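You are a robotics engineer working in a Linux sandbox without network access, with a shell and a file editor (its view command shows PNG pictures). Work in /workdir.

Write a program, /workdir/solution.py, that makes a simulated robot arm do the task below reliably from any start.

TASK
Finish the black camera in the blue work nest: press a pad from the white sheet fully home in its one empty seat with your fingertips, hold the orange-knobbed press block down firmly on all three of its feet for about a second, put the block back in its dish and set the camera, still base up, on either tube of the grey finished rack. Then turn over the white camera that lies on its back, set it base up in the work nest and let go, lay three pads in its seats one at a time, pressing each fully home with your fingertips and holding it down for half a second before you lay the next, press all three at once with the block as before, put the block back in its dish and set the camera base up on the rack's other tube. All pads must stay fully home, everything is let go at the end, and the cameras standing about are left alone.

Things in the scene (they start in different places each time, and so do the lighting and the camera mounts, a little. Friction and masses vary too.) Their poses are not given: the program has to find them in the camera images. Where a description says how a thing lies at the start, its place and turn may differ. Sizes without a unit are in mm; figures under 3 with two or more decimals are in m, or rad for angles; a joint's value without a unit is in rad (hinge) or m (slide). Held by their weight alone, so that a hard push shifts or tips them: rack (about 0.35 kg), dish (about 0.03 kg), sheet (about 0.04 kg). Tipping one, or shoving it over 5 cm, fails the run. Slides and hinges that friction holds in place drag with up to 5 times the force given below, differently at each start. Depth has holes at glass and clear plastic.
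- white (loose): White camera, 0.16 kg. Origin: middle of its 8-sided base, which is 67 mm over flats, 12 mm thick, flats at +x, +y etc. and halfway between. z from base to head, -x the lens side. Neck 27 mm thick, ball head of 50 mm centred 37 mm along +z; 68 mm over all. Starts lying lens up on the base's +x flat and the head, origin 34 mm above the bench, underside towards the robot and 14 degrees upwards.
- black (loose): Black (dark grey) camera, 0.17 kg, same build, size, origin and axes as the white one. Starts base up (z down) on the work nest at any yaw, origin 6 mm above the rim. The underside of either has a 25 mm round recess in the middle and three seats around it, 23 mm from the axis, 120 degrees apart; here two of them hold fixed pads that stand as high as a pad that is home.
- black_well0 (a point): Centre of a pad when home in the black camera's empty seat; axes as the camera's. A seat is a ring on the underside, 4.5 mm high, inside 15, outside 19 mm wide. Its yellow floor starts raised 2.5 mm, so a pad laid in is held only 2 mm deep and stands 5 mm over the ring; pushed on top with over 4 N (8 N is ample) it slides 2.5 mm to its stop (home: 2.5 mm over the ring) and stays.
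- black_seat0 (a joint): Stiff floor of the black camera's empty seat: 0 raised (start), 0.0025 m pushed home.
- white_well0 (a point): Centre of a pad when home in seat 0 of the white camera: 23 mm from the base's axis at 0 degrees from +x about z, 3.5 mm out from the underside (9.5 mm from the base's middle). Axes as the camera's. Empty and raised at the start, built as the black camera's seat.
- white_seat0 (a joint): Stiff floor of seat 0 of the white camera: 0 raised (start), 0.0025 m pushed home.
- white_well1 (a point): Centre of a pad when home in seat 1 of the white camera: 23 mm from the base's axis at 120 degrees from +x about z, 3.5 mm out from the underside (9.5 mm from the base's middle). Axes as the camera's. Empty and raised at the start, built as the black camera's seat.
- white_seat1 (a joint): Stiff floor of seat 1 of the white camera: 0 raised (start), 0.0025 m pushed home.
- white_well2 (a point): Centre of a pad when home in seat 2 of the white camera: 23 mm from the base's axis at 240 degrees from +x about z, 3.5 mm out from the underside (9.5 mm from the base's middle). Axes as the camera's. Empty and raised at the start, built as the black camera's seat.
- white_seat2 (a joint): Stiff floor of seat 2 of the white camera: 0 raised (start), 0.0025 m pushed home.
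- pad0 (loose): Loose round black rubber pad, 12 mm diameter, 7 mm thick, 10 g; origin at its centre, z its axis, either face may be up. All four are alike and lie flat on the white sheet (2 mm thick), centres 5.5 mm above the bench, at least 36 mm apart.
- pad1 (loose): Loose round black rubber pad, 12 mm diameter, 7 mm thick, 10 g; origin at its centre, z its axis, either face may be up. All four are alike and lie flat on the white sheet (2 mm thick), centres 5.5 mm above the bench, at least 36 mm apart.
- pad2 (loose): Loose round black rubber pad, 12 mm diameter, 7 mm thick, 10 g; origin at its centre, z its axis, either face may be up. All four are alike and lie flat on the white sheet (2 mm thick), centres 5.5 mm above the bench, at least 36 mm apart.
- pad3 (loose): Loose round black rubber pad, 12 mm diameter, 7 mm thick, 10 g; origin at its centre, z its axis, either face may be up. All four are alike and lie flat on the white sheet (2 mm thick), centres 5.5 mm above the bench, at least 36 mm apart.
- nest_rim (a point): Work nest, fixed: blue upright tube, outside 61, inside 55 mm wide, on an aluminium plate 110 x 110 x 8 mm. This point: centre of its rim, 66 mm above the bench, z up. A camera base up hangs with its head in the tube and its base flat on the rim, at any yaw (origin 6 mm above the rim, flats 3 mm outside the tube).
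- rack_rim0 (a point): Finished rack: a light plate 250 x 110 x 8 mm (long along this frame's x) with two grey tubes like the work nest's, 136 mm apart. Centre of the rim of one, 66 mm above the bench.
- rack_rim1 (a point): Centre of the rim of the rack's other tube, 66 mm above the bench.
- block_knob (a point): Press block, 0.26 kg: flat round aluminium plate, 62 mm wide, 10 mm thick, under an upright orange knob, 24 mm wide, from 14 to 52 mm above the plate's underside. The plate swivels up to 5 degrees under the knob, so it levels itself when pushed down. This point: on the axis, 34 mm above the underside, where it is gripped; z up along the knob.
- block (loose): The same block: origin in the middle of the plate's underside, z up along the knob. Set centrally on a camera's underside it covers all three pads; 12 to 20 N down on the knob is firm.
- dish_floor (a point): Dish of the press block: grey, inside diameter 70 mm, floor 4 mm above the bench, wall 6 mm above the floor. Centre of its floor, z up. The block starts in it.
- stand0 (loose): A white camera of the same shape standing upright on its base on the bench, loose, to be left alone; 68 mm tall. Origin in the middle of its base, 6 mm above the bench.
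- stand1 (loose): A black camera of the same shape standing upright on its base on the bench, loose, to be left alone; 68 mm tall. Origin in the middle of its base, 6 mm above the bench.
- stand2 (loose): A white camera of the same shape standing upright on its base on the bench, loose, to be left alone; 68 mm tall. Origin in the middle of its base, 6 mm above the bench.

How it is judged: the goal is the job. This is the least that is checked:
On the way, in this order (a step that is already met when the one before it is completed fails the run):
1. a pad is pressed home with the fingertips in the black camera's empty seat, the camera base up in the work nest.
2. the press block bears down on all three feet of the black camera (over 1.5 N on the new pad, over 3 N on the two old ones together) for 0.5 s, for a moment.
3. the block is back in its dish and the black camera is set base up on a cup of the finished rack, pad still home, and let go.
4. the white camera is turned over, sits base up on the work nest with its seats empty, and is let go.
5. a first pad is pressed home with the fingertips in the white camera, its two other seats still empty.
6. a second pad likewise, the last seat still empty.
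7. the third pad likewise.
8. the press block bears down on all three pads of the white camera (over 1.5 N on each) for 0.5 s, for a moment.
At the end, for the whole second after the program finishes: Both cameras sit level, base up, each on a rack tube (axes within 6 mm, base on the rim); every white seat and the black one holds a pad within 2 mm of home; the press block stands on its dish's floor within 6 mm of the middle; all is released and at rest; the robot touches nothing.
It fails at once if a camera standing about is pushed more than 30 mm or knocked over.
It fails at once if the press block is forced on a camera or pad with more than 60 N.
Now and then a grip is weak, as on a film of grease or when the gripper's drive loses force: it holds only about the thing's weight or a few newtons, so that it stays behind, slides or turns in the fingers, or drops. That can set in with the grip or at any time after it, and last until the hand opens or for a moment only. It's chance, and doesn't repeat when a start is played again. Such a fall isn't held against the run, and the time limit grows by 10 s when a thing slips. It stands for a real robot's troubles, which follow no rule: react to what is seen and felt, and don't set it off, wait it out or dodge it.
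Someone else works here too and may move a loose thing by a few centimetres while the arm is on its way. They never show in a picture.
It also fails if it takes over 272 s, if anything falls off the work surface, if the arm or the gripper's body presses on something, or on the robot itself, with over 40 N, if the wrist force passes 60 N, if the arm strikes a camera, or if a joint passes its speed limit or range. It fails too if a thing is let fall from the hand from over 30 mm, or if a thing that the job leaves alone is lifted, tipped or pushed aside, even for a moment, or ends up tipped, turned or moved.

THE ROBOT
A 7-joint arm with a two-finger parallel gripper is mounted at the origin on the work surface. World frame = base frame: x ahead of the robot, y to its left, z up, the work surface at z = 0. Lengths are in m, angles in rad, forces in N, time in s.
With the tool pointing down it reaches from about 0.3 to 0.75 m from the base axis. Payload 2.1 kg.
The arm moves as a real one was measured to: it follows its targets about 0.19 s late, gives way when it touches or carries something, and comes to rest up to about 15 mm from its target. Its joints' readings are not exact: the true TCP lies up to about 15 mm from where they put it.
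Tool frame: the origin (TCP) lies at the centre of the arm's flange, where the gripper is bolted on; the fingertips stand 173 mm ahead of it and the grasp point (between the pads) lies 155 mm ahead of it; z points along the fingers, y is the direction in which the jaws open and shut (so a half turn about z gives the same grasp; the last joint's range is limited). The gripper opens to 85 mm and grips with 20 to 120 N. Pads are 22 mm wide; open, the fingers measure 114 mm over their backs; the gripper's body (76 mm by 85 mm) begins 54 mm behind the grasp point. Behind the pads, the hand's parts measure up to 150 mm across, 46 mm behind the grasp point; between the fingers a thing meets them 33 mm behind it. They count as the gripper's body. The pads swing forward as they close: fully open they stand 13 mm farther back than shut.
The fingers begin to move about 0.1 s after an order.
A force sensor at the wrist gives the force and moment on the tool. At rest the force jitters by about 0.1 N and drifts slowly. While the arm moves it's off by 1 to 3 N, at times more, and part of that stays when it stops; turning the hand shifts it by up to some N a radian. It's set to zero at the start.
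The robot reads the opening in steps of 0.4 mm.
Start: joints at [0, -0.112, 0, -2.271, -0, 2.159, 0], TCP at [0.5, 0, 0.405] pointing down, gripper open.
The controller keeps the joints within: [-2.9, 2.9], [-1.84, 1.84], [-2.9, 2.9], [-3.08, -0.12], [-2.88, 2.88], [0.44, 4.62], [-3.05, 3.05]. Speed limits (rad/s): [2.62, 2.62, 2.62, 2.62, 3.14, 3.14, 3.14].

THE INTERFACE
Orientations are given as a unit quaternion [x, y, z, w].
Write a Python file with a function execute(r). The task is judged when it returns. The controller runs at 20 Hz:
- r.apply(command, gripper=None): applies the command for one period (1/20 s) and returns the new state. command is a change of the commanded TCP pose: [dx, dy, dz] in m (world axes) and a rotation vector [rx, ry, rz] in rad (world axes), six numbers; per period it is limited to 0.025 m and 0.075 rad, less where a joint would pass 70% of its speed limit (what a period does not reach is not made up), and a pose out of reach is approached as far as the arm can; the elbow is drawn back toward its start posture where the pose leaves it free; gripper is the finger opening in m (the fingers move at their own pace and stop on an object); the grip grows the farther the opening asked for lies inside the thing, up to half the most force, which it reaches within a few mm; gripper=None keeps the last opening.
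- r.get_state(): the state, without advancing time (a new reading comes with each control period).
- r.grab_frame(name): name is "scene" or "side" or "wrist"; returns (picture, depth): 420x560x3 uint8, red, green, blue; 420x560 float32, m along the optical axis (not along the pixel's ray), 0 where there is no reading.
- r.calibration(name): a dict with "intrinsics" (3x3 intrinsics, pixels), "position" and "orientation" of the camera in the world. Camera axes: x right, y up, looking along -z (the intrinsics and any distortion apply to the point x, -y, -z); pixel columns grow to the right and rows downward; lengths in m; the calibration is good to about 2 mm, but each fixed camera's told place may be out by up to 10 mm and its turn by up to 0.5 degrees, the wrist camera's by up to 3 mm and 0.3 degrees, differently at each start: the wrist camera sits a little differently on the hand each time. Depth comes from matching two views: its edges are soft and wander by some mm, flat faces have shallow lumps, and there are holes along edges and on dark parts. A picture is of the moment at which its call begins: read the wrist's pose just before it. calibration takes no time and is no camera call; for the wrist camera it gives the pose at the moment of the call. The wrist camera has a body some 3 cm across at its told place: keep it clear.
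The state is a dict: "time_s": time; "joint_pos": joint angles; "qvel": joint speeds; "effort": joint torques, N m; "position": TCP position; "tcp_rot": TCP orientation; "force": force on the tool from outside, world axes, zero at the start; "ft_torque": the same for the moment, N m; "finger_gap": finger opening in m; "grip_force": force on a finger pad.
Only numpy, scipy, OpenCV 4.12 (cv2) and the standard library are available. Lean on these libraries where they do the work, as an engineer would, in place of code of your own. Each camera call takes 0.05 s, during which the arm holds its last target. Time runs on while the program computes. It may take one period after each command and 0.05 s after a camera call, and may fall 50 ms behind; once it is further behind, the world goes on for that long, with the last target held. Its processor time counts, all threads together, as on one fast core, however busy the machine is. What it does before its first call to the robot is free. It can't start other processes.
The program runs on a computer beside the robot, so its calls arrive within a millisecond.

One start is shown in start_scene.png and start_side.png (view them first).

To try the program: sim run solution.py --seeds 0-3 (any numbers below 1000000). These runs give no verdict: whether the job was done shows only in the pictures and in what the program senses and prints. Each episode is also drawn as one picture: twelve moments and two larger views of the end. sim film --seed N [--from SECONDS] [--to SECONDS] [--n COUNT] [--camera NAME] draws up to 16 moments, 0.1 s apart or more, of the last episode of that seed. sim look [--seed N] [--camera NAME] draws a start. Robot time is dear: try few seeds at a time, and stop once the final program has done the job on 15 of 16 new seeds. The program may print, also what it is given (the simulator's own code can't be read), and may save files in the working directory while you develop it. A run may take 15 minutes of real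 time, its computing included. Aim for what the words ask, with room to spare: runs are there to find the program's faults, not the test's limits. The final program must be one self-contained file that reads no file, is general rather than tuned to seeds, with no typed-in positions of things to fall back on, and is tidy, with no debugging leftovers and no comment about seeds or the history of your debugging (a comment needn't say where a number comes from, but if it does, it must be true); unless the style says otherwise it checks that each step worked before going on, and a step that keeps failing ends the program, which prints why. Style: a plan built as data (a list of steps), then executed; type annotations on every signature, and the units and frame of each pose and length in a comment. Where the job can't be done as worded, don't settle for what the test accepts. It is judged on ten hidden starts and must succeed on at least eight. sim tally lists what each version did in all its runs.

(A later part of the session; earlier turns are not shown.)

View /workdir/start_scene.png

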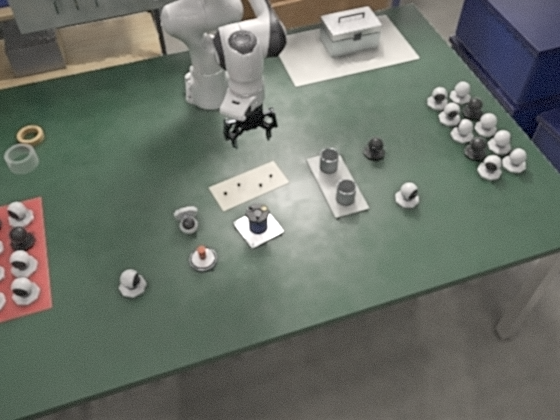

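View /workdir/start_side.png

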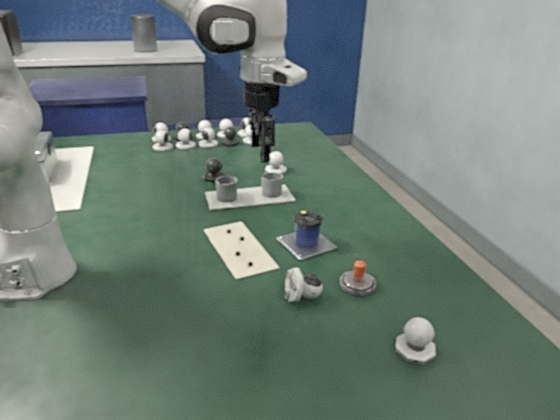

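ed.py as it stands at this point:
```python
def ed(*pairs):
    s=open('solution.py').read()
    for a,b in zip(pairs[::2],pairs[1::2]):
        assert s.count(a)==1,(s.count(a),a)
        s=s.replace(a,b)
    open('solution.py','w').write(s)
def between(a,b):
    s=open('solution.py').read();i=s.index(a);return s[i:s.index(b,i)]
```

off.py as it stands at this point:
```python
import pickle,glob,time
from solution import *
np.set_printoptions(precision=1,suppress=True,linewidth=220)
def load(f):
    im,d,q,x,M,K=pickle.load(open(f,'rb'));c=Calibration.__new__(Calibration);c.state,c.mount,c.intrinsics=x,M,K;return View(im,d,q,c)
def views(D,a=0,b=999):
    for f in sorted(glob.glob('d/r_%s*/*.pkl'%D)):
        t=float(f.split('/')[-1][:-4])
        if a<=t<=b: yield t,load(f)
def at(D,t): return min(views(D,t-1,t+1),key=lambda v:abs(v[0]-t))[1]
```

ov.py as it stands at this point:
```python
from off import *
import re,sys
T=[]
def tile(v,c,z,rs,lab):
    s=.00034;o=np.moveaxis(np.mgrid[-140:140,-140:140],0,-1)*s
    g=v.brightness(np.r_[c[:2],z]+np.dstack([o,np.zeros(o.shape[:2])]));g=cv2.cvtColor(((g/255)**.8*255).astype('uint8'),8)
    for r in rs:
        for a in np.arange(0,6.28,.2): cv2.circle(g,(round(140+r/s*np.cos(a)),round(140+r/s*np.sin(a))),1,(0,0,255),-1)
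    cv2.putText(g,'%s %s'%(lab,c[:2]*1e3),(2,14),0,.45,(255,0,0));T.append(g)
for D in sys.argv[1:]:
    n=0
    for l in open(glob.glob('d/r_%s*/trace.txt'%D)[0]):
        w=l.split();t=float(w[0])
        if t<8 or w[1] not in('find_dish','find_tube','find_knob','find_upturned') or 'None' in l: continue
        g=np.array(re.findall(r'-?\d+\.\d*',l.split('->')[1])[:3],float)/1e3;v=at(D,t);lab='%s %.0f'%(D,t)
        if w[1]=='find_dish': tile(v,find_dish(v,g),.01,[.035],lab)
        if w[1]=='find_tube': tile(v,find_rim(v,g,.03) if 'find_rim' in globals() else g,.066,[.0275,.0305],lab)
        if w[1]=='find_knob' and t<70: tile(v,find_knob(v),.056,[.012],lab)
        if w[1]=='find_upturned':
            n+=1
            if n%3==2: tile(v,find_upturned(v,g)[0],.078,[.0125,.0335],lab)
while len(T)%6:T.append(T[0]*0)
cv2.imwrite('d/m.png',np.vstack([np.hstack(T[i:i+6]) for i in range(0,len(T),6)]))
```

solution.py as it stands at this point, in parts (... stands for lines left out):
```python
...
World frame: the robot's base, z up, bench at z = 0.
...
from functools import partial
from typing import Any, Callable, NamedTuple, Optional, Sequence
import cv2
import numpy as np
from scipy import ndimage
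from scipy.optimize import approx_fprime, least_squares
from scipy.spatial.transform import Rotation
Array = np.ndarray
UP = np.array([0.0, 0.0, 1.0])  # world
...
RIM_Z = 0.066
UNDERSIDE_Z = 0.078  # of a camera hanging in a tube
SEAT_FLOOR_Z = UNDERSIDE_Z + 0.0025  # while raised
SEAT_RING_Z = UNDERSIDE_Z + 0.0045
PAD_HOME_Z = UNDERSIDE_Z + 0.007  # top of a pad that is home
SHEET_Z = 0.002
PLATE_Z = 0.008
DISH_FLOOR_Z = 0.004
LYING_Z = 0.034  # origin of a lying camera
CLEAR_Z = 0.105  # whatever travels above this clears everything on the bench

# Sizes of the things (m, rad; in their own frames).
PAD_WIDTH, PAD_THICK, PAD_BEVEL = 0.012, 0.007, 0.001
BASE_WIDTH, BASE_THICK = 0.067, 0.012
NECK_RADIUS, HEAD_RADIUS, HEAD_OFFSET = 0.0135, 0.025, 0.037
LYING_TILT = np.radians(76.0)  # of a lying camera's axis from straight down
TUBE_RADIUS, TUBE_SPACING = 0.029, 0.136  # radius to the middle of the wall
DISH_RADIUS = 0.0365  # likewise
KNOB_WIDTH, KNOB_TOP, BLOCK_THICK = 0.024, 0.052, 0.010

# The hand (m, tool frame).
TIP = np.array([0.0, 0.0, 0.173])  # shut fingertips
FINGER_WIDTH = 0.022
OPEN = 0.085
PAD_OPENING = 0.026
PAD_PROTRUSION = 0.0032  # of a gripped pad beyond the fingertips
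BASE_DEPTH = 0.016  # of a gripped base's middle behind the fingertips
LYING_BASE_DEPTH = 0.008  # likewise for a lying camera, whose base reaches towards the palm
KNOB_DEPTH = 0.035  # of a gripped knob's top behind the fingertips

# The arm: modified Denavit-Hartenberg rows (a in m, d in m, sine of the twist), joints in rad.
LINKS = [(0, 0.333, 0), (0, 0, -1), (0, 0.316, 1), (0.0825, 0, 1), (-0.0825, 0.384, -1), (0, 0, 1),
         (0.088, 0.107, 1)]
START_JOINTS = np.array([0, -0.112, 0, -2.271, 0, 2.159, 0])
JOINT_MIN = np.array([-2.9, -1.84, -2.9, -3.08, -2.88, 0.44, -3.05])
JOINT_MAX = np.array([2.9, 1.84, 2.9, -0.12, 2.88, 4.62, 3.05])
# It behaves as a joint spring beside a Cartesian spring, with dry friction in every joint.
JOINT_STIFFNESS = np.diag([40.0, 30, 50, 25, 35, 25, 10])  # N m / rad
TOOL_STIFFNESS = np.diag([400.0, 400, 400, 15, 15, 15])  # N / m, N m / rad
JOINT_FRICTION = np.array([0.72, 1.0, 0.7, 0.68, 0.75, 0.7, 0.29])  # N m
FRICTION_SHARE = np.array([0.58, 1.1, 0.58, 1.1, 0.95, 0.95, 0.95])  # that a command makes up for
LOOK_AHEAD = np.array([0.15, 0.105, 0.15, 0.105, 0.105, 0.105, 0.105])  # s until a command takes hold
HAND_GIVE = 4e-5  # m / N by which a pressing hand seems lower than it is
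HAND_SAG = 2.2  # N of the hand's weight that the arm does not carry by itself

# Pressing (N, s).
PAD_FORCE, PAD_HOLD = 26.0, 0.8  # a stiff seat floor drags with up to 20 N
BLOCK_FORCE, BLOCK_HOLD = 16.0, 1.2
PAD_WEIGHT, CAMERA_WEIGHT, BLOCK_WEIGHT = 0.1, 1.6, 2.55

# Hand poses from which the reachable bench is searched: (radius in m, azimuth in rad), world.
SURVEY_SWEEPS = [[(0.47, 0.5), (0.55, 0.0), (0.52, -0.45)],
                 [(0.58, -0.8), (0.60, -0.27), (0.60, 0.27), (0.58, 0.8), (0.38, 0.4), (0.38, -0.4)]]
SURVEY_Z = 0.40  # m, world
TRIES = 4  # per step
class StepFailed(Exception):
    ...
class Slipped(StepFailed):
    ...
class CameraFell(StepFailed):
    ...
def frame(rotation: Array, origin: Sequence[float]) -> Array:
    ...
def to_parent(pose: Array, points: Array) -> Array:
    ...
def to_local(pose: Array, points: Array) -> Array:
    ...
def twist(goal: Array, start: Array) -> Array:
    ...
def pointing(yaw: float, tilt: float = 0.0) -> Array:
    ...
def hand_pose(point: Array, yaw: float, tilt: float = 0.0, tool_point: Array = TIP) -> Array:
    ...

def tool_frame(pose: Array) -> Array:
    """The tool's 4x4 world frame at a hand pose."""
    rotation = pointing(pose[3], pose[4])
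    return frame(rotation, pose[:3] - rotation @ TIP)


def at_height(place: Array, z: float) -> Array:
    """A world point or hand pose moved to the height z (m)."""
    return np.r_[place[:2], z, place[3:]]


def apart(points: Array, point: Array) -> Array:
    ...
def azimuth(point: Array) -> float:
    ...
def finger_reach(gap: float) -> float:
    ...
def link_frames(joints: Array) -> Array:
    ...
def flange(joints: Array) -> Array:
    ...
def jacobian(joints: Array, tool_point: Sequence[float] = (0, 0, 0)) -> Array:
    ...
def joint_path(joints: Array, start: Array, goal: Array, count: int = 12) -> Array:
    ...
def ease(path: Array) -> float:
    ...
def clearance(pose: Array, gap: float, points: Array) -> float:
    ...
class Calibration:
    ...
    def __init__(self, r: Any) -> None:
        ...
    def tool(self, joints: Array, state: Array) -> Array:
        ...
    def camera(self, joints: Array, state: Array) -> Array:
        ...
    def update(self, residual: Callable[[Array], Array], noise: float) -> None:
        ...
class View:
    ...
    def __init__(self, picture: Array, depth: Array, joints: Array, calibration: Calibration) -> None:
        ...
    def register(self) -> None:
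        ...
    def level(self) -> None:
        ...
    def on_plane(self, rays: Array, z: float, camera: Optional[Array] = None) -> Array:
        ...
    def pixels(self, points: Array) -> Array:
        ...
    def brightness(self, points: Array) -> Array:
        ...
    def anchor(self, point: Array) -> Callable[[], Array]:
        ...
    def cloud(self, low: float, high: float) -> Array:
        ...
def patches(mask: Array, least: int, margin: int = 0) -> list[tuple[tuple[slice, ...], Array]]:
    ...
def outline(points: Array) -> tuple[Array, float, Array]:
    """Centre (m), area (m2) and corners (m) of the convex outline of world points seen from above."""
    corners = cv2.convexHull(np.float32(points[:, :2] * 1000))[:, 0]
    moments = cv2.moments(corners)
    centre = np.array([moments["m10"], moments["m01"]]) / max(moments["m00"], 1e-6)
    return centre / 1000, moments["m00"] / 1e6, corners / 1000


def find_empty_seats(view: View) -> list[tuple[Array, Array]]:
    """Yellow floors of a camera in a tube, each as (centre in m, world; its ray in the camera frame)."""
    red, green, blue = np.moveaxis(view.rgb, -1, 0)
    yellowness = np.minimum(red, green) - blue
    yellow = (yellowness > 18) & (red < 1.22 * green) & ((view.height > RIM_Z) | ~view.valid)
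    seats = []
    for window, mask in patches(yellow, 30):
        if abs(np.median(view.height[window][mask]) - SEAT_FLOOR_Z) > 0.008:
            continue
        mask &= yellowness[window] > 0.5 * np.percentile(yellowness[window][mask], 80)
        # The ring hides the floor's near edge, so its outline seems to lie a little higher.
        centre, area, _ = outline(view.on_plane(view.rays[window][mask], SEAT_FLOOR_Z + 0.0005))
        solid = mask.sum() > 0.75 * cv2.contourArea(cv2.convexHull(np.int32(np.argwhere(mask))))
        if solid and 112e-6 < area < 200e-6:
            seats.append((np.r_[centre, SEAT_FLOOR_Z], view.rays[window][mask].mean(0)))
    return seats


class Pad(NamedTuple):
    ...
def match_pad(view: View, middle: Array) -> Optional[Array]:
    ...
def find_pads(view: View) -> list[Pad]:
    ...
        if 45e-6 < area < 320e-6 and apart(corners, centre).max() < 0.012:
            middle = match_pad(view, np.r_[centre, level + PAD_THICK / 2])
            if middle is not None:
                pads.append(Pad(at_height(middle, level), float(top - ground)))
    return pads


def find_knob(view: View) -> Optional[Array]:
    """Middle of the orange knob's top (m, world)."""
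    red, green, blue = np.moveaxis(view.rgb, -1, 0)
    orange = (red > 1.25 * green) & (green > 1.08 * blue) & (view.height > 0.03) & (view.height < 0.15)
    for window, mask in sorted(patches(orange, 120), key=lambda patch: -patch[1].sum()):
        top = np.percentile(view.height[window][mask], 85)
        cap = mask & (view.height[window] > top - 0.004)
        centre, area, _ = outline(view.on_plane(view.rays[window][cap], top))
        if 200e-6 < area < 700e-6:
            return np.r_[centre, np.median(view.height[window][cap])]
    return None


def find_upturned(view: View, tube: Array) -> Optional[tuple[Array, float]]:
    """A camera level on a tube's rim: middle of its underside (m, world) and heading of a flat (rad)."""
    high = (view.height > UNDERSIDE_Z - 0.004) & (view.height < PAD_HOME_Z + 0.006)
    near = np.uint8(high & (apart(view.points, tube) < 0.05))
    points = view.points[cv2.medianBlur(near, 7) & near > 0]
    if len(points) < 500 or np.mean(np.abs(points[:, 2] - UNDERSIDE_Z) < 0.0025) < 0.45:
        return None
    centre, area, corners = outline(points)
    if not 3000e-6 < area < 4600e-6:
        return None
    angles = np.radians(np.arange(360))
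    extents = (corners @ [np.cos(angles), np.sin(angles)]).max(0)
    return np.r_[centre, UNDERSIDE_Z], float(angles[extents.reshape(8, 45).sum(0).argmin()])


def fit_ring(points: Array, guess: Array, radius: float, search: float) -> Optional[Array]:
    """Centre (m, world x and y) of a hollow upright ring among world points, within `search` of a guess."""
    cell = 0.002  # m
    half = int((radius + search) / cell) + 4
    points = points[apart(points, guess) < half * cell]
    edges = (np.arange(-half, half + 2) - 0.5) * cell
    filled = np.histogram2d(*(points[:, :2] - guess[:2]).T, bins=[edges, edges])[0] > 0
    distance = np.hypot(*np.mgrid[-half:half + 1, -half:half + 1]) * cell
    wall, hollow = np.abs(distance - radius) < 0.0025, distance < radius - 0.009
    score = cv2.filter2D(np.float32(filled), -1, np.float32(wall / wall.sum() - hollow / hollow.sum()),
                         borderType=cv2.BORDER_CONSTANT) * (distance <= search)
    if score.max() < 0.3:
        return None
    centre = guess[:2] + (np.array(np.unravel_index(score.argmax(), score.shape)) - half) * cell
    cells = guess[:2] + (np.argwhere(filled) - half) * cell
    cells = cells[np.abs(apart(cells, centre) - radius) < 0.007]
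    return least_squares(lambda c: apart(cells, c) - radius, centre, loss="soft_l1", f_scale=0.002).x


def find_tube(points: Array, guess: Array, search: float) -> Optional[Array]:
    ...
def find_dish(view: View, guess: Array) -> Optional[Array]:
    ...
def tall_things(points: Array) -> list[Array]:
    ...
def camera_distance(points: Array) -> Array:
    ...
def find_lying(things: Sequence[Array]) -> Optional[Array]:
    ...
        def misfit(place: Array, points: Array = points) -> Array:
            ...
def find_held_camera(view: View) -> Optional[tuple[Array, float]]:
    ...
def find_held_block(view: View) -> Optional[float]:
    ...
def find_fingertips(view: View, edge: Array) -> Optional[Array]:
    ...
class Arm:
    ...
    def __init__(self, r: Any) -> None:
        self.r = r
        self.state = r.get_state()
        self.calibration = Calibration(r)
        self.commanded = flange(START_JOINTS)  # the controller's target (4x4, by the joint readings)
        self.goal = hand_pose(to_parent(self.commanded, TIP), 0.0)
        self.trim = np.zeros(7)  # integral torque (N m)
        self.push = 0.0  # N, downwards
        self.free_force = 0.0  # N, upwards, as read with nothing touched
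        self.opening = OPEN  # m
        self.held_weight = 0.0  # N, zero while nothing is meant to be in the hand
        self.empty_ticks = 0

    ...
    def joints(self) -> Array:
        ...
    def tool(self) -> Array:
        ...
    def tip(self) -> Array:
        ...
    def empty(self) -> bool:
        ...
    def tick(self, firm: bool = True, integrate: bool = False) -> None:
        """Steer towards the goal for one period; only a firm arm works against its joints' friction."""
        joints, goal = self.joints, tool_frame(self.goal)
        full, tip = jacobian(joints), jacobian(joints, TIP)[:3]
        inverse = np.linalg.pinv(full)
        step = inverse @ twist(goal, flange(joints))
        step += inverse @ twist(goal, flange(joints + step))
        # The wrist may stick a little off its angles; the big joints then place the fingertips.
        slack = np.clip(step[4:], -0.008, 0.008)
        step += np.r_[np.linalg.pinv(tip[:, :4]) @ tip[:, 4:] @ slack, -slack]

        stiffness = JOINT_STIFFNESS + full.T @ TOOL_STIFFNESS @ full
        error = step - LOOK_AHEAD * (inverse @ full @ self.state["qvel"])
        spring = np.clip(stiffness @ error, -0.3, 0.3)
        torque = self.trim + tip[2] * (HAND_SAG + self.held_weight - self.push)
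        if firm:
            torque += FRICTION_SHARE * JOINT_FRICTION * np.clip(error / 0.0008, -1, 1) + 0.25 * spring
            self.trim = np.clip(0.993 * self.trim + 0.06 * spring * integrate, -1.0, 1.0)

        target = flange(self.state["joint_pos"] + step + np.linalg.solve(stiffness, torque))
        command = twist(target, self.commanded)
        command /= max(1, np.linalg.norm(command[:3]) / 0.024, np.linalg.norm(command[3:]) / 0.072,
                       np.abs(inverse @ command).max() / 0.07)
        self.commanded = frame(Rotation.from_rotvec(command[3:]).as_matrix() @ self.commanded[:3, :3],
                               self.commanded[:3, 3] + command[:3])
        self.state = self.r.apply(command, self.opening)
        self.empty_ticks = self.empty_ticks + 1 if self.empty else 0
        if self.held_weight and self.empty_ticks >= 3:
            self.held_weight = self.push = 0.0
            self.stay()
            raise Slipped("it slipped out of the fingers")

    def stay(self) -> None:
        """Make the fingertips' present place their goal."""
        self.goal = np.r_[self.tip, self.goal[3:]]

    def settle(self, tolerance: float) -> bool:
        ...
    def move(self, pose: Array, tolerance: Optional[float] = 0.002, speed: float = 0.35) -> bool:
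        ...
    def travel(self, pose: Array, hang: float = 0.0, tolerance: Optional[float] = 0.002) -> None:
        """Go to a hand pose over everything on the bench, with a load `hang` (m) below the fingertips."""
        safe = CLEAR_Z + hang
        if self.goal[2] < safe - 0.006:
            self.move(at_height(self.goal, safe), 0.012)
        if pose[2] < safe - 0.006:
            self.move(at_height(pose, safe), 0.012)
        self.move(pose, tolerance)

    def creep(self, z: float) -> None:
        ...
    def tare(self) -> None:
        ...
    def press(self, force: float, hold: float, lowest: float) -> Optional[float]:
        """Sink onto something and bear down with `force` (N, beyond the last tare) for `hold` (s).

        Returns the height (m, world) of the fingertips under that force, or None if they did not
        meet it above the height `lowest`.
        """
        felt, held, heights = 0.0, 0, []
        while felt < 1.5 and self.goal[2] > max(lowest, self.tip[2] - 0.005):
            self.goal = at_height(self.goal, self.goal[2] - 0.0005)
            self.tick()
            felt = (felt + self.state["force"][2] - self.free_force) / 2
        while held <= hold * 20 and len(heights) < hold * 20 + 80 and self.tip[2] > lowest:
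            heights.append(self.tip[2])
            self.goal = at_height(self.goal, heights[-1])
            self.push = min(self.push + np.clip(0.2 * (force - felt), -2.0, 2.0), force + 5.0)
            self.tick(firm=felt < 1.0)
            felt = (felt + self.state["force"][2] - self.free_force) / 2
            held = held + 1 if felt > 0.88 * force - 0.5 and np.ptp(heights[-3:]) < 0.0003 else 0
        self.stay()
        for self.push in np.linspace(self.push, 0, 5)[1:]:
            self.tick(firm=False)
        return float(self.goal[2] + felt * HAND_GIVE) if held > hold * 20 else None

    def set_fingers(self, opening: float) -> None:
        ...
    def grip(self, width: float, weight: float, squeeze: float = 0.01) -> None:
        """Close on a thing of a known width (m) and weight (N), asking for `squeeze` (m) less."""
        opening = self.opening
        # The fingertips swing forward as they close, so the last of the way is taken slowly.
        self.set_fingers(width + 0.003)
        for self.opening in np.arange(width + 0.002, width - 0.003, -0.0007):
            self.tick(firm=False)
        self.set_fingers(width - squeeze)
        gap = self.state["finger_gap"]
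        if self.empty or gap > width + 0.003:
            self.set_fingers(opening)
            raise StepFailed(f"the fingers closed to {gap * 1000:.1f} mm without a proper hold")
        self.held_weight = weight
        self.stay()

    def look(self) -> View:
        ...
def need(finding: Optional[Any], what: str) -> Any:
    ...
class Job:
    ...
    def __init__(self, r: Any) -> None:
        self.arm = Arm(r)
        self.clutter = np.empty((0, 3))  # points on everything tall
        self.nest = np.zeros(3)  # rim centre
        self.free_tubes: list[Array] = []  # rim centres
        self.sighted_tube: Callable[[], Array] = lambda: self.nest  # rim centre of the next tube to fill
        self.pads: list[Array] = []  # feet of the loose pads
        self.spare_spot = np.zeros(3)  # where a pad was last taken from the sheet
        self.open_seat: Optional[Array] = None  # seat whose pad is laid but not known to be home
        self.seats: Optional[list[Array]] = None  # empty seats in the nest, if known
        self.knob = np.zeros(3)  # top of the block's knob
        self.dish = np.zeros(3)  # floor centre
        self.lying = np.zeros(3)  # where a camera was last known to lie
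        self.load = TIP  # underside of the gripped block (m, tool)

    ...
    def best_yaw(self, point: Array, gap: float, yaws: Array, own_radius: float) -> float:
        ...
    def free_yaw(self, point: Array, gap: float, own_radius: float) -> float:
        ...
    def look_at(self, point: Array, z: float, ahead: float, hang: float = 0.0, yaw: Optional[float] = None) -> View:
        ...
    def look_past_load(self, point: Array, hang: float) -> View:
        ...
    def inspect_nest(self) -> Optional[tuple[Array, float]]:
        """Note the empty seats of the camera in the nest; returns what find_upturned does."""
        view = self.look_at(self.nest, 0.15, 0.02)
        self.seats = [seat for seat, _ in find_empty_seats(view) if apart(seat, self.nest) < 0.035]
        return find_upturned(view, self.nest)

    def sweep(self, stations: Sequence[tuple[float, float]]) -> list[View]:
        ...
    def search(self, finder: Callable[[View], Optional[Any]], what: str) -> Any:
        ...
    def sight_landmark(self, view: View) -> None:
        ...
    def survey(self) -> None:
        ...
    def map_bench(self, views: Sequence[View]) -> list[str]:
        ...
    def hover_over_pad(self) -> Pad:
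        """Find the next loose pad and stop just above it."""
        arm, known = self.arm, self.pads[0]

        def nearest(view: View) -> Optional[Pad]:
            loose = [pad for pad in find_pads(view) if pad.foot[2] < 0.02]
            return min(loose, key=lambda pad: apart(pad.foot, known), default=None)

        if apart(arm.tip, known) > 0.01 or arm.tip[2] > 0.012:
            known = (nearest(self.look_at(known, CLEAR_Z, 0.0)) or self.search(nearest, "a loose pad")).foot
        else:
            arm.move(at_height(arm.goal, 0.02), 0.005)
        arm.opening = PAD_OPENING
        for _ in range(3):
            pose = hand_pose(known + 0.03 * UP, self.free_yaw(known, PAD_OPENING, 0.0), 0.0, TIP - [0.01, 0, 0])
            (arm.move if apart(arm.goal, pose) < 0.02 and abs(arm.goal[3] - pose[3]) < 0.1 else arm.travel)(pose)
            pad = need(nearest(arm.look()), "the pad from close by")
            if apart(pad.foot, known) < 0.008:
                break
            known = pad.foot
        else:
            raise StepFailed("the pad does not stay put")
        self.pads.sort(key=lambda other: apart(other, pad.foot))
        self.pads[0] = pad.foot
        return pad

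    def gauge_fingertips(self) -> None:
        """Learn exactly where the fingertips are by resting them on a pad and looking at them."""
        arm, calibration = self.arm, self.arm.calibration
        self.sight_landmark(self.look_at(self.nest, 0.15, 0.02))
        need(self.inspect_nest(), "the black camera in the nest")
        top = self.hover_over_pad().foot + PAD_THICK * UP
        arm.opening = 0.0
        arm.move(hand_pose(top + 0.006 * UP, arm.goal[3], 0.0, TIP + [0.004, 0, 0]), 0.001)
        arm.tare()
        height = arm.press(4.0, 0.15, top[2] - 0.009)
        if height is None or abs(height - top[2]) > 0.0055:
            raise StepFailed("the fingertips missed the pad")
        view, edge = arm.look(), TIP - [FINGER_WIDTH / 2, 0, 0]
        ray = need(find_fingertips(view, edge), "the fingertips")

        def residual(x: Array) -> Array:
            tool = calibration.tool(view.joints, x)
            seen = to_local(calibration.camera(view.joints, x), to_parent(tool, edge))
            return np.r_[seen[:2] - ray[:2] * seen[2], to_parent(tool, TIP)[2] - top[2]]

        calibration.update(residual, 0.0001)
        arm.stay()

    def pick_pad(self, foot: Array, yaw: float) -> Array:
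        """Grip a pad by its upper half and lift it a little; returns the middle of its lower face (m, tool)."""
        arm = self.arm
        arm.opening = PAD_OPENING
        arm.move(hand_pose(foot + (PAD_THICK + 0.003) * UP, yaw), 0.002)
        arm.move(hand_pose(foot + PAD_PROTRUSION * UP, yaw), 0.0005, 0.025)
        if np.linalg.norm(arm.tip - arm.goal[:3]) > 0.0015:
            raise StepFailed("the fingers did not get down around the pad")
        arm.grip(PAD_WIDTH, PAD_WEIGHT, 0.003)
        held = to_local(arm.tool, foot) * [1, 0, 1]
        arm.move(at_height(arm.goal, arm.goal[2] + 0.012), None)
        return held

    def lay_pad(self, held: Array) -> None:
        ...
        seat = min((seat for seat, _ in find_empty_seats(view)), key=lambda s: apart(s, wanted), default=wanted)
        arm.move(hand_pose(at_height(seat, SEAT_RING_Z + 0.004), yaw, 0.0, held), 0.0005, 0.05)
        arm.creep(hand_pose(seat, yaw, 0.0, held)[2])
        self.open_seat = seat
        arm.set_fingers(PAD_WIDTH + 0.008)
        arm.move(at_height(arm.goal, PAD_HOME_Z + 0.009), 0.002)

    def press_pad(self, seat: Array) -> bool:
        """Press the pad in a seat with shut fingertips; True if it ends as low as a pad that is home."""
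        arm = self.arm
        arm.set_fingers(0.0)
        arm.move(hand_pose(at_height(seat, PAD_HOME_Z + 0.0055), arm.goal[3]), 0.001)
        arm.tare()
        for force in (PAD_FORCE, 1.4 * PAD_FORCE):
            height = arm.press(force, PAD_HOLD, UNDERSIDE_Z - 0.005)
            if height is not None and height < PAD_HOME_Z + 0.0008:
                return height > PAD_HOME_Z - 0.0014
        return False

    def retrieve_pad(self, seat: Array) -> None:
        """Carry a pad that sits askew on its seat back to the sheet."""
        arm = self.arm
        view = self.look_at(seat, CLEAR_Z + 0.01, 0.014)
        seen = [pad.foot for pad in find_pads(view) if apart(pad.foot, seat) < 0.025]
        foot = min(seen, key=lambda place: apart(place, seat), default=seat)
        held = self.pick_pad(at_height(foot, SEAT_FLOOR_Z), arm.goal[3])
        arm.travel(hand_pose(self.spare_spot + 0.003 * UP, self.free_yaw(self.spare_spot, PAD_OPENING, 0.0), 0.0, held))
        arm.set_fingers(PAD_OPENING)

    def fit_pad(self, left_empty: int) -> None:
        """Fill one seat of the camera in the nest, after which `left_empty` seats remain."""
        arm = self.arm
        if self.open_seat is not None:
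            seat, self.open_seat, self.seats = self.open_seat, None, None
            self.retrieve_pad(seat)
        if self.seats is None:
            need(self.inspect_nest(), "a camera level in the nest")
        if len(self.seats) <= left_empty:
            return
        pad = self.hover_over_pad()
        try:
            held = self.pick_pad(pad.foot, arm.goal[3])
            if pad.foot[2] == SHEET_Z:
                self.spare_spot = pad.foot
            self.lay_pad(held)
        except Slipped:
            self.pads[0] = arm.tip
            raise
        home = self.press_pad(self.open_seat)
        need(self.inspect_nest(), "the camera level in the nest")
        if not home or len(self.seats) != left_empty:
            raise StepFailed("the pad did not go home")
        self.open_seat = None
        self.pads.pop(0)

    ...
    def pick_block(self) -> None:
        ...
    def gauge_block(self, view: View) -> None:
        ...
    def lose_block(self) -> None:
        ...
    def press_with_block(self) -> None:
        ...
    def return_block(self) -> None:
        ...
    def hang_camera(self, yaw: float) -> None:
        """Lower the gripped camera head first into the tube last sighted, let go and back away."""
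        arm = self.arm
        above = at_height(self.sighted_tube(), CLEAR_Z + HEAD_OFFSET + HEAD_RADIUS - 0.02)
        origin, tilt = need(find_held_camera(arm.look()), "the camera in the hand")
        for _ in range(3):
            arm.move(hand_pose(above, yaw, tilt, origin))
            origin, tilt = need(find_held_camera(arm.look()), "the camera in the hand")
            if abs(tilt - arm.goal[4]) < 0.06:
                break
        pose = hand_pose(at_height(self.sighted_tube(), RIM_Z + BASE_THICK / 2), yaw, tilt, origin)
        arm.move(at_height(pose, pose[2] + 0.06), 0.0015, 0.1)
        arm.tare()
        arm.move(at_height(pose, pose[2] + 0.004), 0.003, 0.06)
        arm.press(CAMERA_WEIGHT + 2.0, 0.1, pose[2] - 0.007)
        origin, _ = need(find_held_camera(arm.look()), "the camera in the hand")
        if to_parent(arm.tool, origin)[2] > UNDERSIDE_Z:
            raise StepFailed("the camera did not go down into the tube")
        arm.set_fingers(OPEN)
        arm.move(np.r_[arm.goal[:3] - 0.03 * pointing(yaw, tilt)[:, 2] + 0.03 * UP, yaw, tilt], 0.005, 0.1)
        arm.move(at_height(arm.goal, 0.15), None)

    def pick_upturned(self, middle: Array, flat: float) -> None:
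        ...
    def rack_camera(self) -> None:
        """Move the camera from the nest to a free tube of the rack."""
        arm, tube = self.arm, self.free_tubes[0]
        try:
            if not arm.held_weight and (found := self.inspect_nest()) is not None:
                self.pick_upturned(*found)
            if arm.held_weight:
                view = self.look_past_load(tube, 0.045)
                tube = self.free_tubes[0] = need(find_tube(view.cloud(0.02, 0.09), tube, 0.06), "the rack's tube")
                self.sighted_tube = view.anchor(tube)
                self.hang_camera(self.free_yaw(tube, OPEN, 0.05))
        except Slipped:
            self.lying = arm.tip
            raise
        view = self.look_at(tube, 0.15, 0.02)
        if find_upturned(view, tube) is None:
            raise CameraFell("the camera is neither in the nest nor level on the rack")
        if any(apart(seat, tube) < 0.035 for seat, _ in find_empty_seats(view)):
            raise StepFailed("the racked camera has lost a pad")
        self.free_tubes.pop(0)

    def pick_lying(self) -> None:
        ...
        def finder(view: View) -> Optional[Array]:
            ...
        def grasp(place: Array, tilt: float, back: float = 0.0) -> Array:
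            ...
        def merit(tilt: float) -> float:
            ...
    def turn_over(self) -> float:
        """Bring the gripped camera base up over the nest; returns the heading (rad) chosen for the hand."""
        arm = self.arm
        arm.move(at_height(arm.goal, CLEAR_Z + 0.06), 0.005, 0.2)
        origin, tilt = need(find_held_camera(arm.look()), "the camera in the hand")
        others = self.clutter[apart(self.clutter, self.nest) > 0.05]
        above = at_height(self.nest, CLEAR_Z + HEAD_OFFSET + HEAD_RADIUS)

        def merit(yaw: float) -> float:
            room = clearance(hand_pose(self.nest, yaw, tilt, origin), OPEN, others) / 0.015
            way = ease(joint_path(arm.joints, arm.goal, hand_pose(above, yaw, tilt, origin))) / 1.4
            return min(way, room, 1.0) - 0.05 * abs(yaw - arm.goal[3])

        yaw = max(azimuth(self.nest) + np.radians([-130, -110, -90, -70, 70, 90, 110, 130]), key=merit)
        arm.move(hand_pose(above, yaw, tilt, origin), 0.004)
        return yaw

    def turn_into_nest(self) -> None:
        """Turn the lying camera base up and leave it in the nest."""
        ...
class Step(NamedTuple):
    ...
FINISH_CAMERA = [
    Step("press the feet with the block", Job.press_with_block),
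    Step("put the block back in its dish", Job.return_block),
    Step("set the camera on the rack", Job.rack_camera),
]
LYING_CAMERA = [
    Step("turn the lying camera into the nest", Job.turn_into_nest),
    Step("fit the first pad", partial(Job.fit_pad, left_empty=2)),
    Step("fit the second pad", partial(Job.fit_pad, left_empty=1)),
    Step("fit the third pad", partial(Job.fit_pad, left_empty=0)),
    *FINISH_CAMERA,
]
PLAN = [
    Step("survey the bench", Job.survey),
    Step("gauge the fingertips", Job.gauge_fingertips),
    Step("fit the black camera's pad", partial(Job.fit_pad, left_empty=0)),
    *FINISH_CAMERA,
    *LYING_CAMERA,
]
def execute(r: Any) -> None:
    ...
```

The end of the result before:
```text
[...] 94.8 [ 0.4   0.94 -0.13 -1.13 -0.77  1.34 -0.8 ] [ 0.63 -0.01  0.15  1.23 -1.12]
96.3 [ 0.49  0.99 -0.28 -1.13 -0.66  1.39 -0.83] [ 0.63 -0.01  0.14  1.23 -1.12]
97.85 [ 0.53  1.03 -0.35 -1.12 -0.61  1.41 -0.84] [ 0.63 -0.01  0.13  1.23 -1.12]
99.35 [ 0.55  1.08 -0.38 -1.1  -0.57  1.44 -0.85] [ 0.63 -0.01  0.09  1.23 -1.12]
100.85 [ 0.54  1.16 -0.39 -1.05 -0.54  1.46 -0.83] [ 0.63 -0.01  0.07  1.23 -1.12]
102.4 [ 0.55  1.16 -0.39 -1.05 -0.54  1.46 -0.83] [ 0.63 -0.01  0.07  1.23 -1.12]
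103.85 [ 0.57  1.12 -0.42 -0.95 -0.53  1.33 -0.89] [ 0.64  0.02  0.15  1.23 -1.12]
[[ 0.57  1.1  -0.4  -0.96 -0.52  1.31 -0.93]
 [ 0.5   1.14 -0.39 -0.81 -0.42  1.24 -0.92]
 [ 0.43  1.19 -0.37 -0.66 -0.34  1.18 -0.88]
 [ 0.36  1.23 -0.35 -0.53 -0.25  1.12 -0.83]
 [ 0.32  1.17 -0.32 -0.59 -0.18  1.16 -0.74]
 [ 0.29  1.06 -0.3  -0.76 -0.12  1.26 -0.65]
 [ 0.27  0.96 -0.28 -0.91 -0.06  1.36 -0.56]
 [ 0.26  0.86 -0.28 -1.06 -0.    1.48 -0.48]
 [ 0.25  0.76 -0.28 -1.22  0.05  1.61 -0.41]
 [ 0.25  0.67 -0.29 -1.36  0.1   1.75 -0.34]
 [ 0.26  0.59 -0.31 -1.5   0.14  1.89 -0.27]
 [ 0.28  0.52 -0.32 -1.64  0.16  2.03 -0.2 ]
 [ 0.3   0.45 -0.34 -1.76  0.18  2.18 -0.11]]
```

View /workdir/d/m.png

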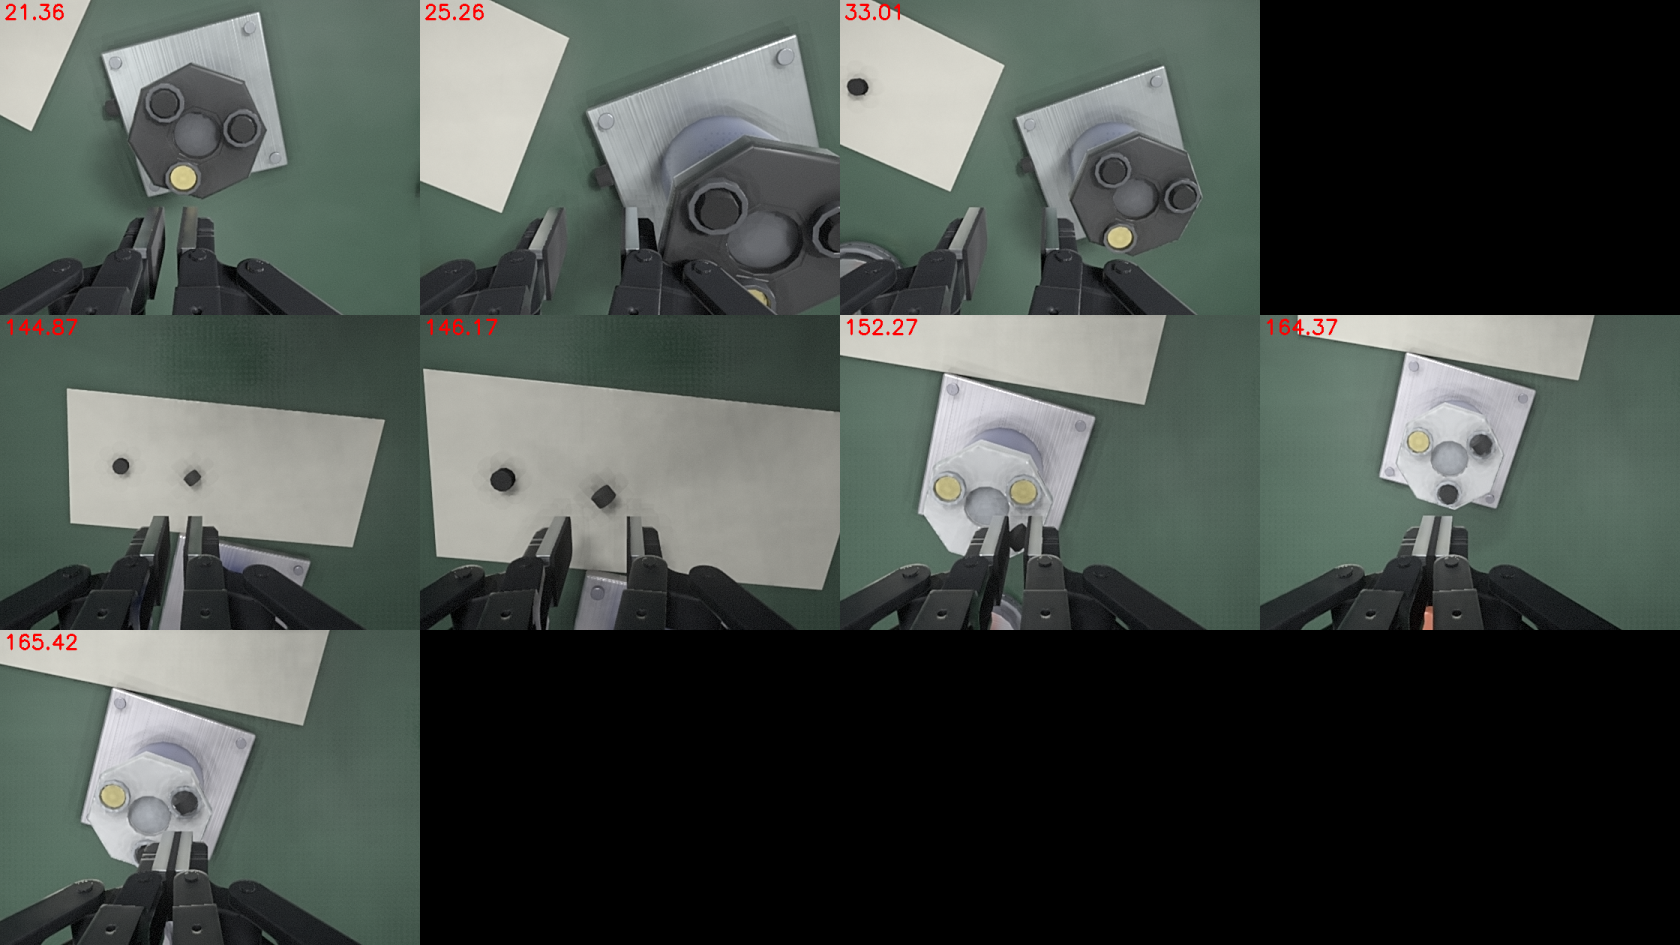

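```bash
cd /workdir; python3 - <<'E'
from ed import *
s=open('solution.py').read().replace('find_empty_seats','find_raised_floors');open('solution.py','w').write(s)
ed('"""Yellow floors of a camera','"""Raised yellow seat floors of a camera',
'def fit_ring','''def find_seats(view: View, middle: Array, flat: float) -> list[Array]:
    """An upturned camera's three seats (m, world), each at the height of its floor or of the pad in it."""
    points = view.cloud(UNDERSIDE_Z - 0.004, PAD_HOME_Z + 0.009)
    points = points[apart(points, middle) < BASE_WIDTH / 2]
    shift = UNDERSIDE_Z - np.median(points[:, 2])

    def level(centre: Array, inner: float, outer: float) -> float:
        """Mean height (m, world) between two radii around a centre."""
        distance = apart(points, centre)
        heights = points[(distance >= inner) & (distance < outer), 2]
        return float(heights.mean() + shift) if len(heights) else UNDERSIDE_Z

    # One of the three seats faces one of the eight flats.
    layouts = [[middle + SEAT_CIRCLE * pointing(flat + np.radians(45 * side + 120 * seat))[:, 0] for seat in range(3)]
               for side in range(8)]
    seats = max(layouts, key=lambda layout: sum(level(seat, 0.006, 0.0095) for seat in layout))
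    floors = [floor for floor, _ in find_raised_floors(view)]
    return [next((floor for floor in floors if apart(floor, seat) < 0.008), at_height(seat, level(seat, 0, 0.003)))
            for seat in seats]


def fit_ring''',
'NECK_RADIUS, HEAD','SEAT_CIRCLE = 0.023  # radius\nNECK_RADIUS, HEAD',
'def find_knob','''def find_pad_axis(view: View, foot: Array) -> Array:
    """Level unit vector (world) along the axis of a pad that stands on edge, seen from straight above."""
    offsets = np.moveaxis(np.mgrid[-45:46, -45:46], 0, -1) * 0.0002  # m
    shade = view.brightness(foot + np.dstack([offsets, np.full(offsets.shape[:2], PAD_WIDTH / 2)]))
    body = offsets[shade <= np.percentile(shade, 20)]
    return np.r_[np.linalg.eigh(np.cov(body.T))[1][:, 0], 0]


def find_knob''',
# guard
'''            raise Slipped("it slipped out of the fingers")
''','''            raise Slipped("it slipped out of the fingers")
        blocked = firm and np.linalg.norm(self.state["force"]) > BUMP_FORCE
        self.blocked_ticks = self.blocked_ticks + 1 if blocked else 0
        if self.blocked_ticks == 5:
            self.stay()
            raise StepFailed("the hand ran into something")
''','        self.empty_ticks = 0\n','        self.empty_ticks = self.blocked_ticks = 0\n',
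'PAD_WEIGHT, CAMERA_WEIGHT, BLOCK_WEIGHT =','BUMP_FORCE = 15.0  # stops a move\nPAD_WEIGHT, CAMERA_WEIGHT, BLOCK_WEIGHT =',
# travel
'''        if pose[2] < safe - 0.006:
''','''        beyond = at_height(pose, max(pose[2], safe))
        if abs(beyond[4] - self.goal[4]) > 0.6:
            # Half way through a big swing the wrist stands farthest out, so pass nearer the base if need be.
            if ease(joint_path(self.joints, self.goal, beyond)) < 0.8:
                halfway = (self.goal + beyond) / 2
                halfway[:2] *= EASY_RADIUS / np.linalg.norm(halfway[:2])
                self.move(halfway, None)
        if pose[2] < safe - 0.006:
''','# It behaves as','EASY_RADIUS = 0.55  # m from the base axis, where the hand turns most freely\n# It behaves as',
between('        # The fingertips swing forward as they close, so','        self.set_fingers(width - squeeze)'),'''        if width > OPEN / 2:
            # Wide fingertips swing forward as they close and would ram the thing down, so they slow down.
            self.set_fingers(width + 0.003)
            for gap in np.arange(width + 0.002, width - 0.003, -0.0007):
                self.opening = gap
                self.tick(firm=False)
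''','''        for self.push in np.linspace(self.push, 0, 5)[1:]:
''','''        for push in np.linspace(self.push, 0, 5)[1:]:
            self.push = push
''',
between('            way = ease(joint_path(arm.joints, arm.goal, hand_pose(above','        yaw = max(azimuth(self.nest)'),'''            pose = hand_pose(above, yaw, tilt, origin)
            there = joint_path(arm.joints, arm.goal, pose)
            way = min(ease(there), ease(joint_path(there[-1], pose, backed_off(pose), 2)) - 0.4)
            return min(way, room, 1.0) - 0.05 * abs(yaw - arm.goal[3])

''','arm.move(np.r_[arm.goal[:3] - 0.03 * pointing(yaw, tilt)[:, 2] + 0.03 * UP, yaw, tilt], 0.005, 0.1)','arm.move(backed_off(arm.goal), 0.005, 0.1)',
'def at_height','''def backed_off(pose: Array) -> Array:
    """A hand pose drawn back along the fingers and upwards, clear of a base just let go."""
    return np.r_[pose[:3] + 0.03 * (UP - pointing(pose[3], pose[4])[:, 2]), pose[3:]]


def at_height''',
# nest
between('        self.seats = [seat for seat, _ in','    def sweep'),'''        found = find_upturned(view, self.nest)
        self.seats = [] if found is None else find_seats(view, *found)
        return found

    def empty_seats(self) -> list[Array]:
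        """The seats in the nest that had no pad when last inspected."""
        return [seat for seat in self.seats if seat[2] < SEAT_RING_Z + 0.0005]

''','"""Note the empty seats of','"""Note the seats of',
'self.seats: Optional[list[Array]] = None  # empty seats in the nest, if known','self.seats: list[Array] = []  # of the camera in the nest, as find_seats gives them',
'# underside of the gripped block (m, tool)','# middle of the gripped pad\'s or block\'s underside (m, tool)',
'''        need(self.inspect_nest(), "the black camera in the nest")
''','''        self.nest = at_height(need(self.inspect_nest(), "the black camera in the nest")[0], RIM_Z)
''',
between('            pose = hand_pose(known + 0.03 * UP','            (arm.move if'),'''            yaw = self.free_yaw(known, PAD_OPENING, 0.0)
            if clearance(hand_pose(known + PAD_PROTRUSION * UP, yaw), PAD_OPENING, self.clutter) == 0:
                raise StepFailed("the pad lies where the hand does not fit")
            pose = hand_pose(known + 0.03 * UP, yaw, 0.0, TIP - [0.01, 0, 0])
''',
between('    def pick_pad','    def press_pad'),'''    def topple_pad(self, foot: Array) -> None:
        """Push a pad that stands on edge over onto its face with the shut fingertips."""
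        arm = self.arm
        arm.opening = 0.0
        axis = find_pad_axis(self.look_at(foot, CLEAR_Z, 0.07), foot)
        yaw = azimuth(foot) + (azimuth(axis) - azimuth(foot)) % np.pi - np.pi / 2
        if axis @ (self.spare_spot - foot) < 0:
            axis = -axis
        arm.travel(hand_pose(foot - 0.016 * axis + 0.0085 * UP, yaw), tolerance=0.0007)
        arm.move(hand_pose(foot + 0.002 * axis + 0.0085 * UP, yaw), 0.002, 0.025)

    def pick_pad(self, foot: Array) -> None:
        """Grip the pad under the hand by its upper half and lift it a little."""
        arm, yaw = self.arm, self.arm.goal[3]
        arm.opening = PAD_OPENING
        arm.move(hand_pose(foot + (PAD_THICK + 0.003) * UP, yaw), 0.002)
        arm.move(hand_pose(foot + PAD_PROTRUSION * UP, yaw), 0.0006, 0.025)
        if np.linalg.norm(arm.tip - arm.goal[:3]) > 0.0015:
            raise StepFailed("the fingers did not get down around the pad")
        arm.grip(PAD_WIDTH, PAD_WEIGHT, 0.003)
        self.load = to_local(arm.tool, foot) * [1, 0, 1]
        arm.move(at_height(arm.goal, arm.goal[2] + 0.012), None)

    def fetch_pad(self) -> None:
        """Take up the next loose pad, laying it flat first if it stands on edge."""
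        pad = self.hover_over_pad()
        if pad.height > PAD_THICK + 0.002:
            self.topple_pad(pad.foot)
            pad = self.hover_over_pad()
        if pad.height > PAD_THICK + 0.002:
            raise StepFailed("the pad stands on edge")
        if pad.foot[2] == SHEET_Z:
            self.spare_spot = pad.foot
        self.pick_pad(pad.foot)

    def lay_pad(self) -> None:
        """Lay the gripped pad in an empty seat and let go."""
        arm, yaw = self.arm, azimuth(self.nest)
        seat = max(self.empty_seats(), key=np.linalg.norm)
        view = self.look_at(seat, CLEAR_Z, 0.014, yaw=yaw)
        seat = next((floor for floor, _ in find_raised_floors(view) if apart(floor, seat) < 0.012), seat)
        arm.move(hand_pose(at_height(seat, SEAT_RING_Z + 0.004), yaw, 0.0, self.load), 0.0006, 0.05)
        arm.creep(hand_pose(at_height(seat, SEAT_FLOOR_Z), yaw, 0.0, self.load)[2])
        self.open_seat = seat
        arm.set_fingers(PAD_WIDTH + 0.008)
        arm.move(at_height(arm.goal, PAD_HOME_Z + 0.009), 0.002)

''',
between('        held = self.pick_pad(at_height(foot','        home = self.press_pad'),'''        self.pick_pad(at_height(foot, SEAT_FLOOR_Z))
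        yaw = self.free_yaw(self.spare_spot, PAD_OPENING, 0.0)
        arm.travel(hand_pose(self.spare_spot + 0.003 * UP, yaw, 0.0, self.load))
        arm.set_fingers(PAD_OPENING)
        self.pads[0] = self.spare_spot

    def fit_pad(self, left_empty: int) -> None:
        """Fill one seat of the camera in the nest, after which `left_empty` seats remain."""
        arm = self.arm
        try:
            if self.open_seat is not None:
                seat, self.open_seat, self.seats = self.open_seat, None, []
                self.retrieve_pad(seat)
            if not self.seats:
                need(self.inspect_nest(), "a camera level in the nest")
            if len(self.empty_seats()) <= left_empty:
                return
            if not arm.held_weight:
                self.fetch_pad()
            self.lay_pad()
        except Slipped:
            self.pads[0] = arm.tip
            raise
''','len(self.seats) != left_empty','len(self.empty_seats()) != left_empty',
'        self.pads.pop(0)\n','        self.pads = self.pads[1:] or [self.spare_spot]\n',
between('        if find_upturned(view, tube) is None:','        self.free_tubes.pop'),'''        found = find_upturned(view, tube)
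        if found is None:
            raise CameraFell("the camera is neither in the nest nor level on the rack")
        if any(abs(seat[2] - PAD_HOME_Z) > 0.0018 for seat in find_seats(view, *found)):
            raise StepFailed("a pad of the racked camera is not home")
''')
E
sed -i 's/find_empty_seats/find_raised_floors find_seats find_pad_axis/' dev.py inj.py
mv old/* d/; python3 - <<'E'
from off import *
import re
for f in sorted(glob.glob('d/r_*/trace.txt')):
  D=f[4:11];o=[]
  for l in open(f):
    w=l.split();t=float(w[0])
    if w[1]=='find_upturned' and 'None' not in l and t>7:
        g=np.array(re.findall(r'-?\d+\.\d*',l.split('->')[1])[:3],float)/1e3;v=at(D,t);u=find_upturned(v,g)
        if u is None: continue
        S=find_seats(v,*u);v.rgb[:]=0;S2=find_seats(v,*u)
        o.append('%.0f:%s'%(t,','.join('y%.1f'%(apart(a,b)*1e3) if a[2]==SEAT_FLOOR_Z else '%.1f'%(a[2]*1e3) for a,b in zip(S,S2))))
  print(D,*o)
E
```

```text
1370464 8:y0.4,84.7,84.9 50:84.7,84.8,84.9 50:84.7,84.7,84.9 59:84.9,84.9,84.7 83:84.9,84.9,84.7 98:84.6,84.5,84.8 122:y0.4,y0.8,y0.4 139:y0.4,y1.0,84.9 158:84.9,y0.8,84.7
1370633 8:y0.8,84.7,84.7 27:84.8,84.7,84.6 28:84.8,84.8,84.8 55:84.7,84.6,84.6 69:84.8,84.7,84.8 97:y0.5,y0.6,y0.6 116:y0.7,y0.6,84.7 135:84.8,y0.8,84.6 153:84.7,84.8,84.9 153:84.9,84.7,84.8 182:84.8,84.8,84.7 196:84.8,84.8,84.9
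1371118 8:y0.7,84.9,84.9 28:84.8,85.0,84.8 28:84.7,85.0,84.7 54:84.9,84.9,84.7 68:84.7,85.0,84.7 111:y0.9,y0.2,y0.6 127:84.8,y0.6,y0.3 142:84.7,y0.5,85.0 158:84.8,85.0,84.9 158:84.7,85.1,85.1 183:84.8,84.8,84.9 197:84.7,85.0,85.0
1383490 26:y0.5,84.7,84.9 46:84.8,84.7,85.0 46:84.8,84.7,84.8 73:84.7,84.9,84.9 88:84.8,84.9,84.9 114:y0.1,y0.3,y0.3 130:85.0,y0.6,y0.7 145:84.9,y0.9,84.9 161:84.7,84.8,84.8 161:84.9,84.9,84.8 188:85.1,84.7,84.8 202:84.9,84.6,85.0
1394655 8:y0.2,84.8,84.9 30:84.7,84.7,84.7 30:84.9,84.7,84.9 54:84.7,84.7,84.9 69:84.6,84.8,84.8 98:y0.6,y0.1,y0.5 113:y0.4,y0.5,84.8 130:84.8,y0.3,85.0 148:84.8,84.9,84.9 148:84.9,84.9,84.9 174:84.8,84.9,84.9 191:84.7,85.0,85.0
1395717 8:y0.5,84.7,84.9 29:84.7,84.8,84.8 30:84.7,84.4,84.9 53:84.7,84.9,84.8 68:84.6,84.8,84.7 94:y0.6,y0.5,y0.4 113:84.8,y0.6,y0.6 130:84.6,y0.4,84.9 148:84.8,84.7,84.7 148:84.9,84.6,84.7 171:84.7,84.7,84.8 185:84.6,84.8,84.8
1396038 8:y0.7,84.8,84.8 31:84.8,84.6,84.9 32:84.8,84.6,84.7 58:84.9,84.8,84.9 81:84.7,84.6,84.7
1396879 9:y0.5,84.8,84.7 31:84.9,84.9,84.8 31:84.8,84.9,84.9 57:84.9,84.7,84.6 74:84.9,84.7,84.8 109:y0.5,y0.9,y1.2 126:84.6,y0.6,y0.6 143:84.5,y0.3,84.9 160:84.8,84.7,85.0 160:84.6,84.9,84.9 186:84.6,84.8,85.0 201:84.7,84.8,84.9
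1399102 8:y0.4,84.7,84.8 27:84.7,84.7,84.7 28:84.9,84.7,84.7 55:85.0,84.5,84.6 70:84.8,84.7,84.7 121:y0.6,y0.6,y0.5 137:y0.3,y0.3,84.8 164:89.3,y0.5,84.7 175:78.1,y0.5,84.8 197:78.1,89.3,84.9 209:78.0,77.9,84.9 209:78.0,77.8,85.1 237:77.7,77.9,84.7 251:78.0,78.0,85.1
1404459 9:y0.8,84.7,84.9 28:84.8,84.7,84.8 29:84.7,84.6,84.9 55:84.9,84.7,84.8 73:84.8,84.7,84.7 100:y0.2,y0.6,y0.5 117:y0.4,y0.5,84.7 135:84.9,y0.7,84.8 152:84.9,84.8,84.7 153:84.9,84.8,84.8 178:85.0,84.7,84.8 193:84.8,84.8,85.0
1404642 8:y0.4,84.7,84.7 30:84.8,84.6,84.7 30:84.9,84.7,84.6 55:84.5,84.7,84.8 73:84.9,84.4,84.6 101:y0.7,y0.4,y0.4 119:y1.1,84.5,y0.7 136:84.9,84.7,y0.4 153:84.8,84.7,84.7 153:84.8,84.7,84.6 179:85.0,84.7,84.6 193:85.0,84.7,84.7
1412670 8:y0.2,84.7,84.7 29:84.7,84.7,84.6 30:84.7,84.9,84.8 55:85.0,84.7,84.8 98:77.8,84.8,85.0 98:77.7,84.9,84.9 122:77.7,84.9,85.0 139:77.9,84.8,85.1 176:y0.3,y0.7,y0.4 192:y0.4,y0.3,84.5 208:84.8,y0.4,84.7 225:84.8,84.9,84.8 225:84.8,84.8,84.8 251:84.7,84.8,84.7 266:84.8,84.9,85.0
```

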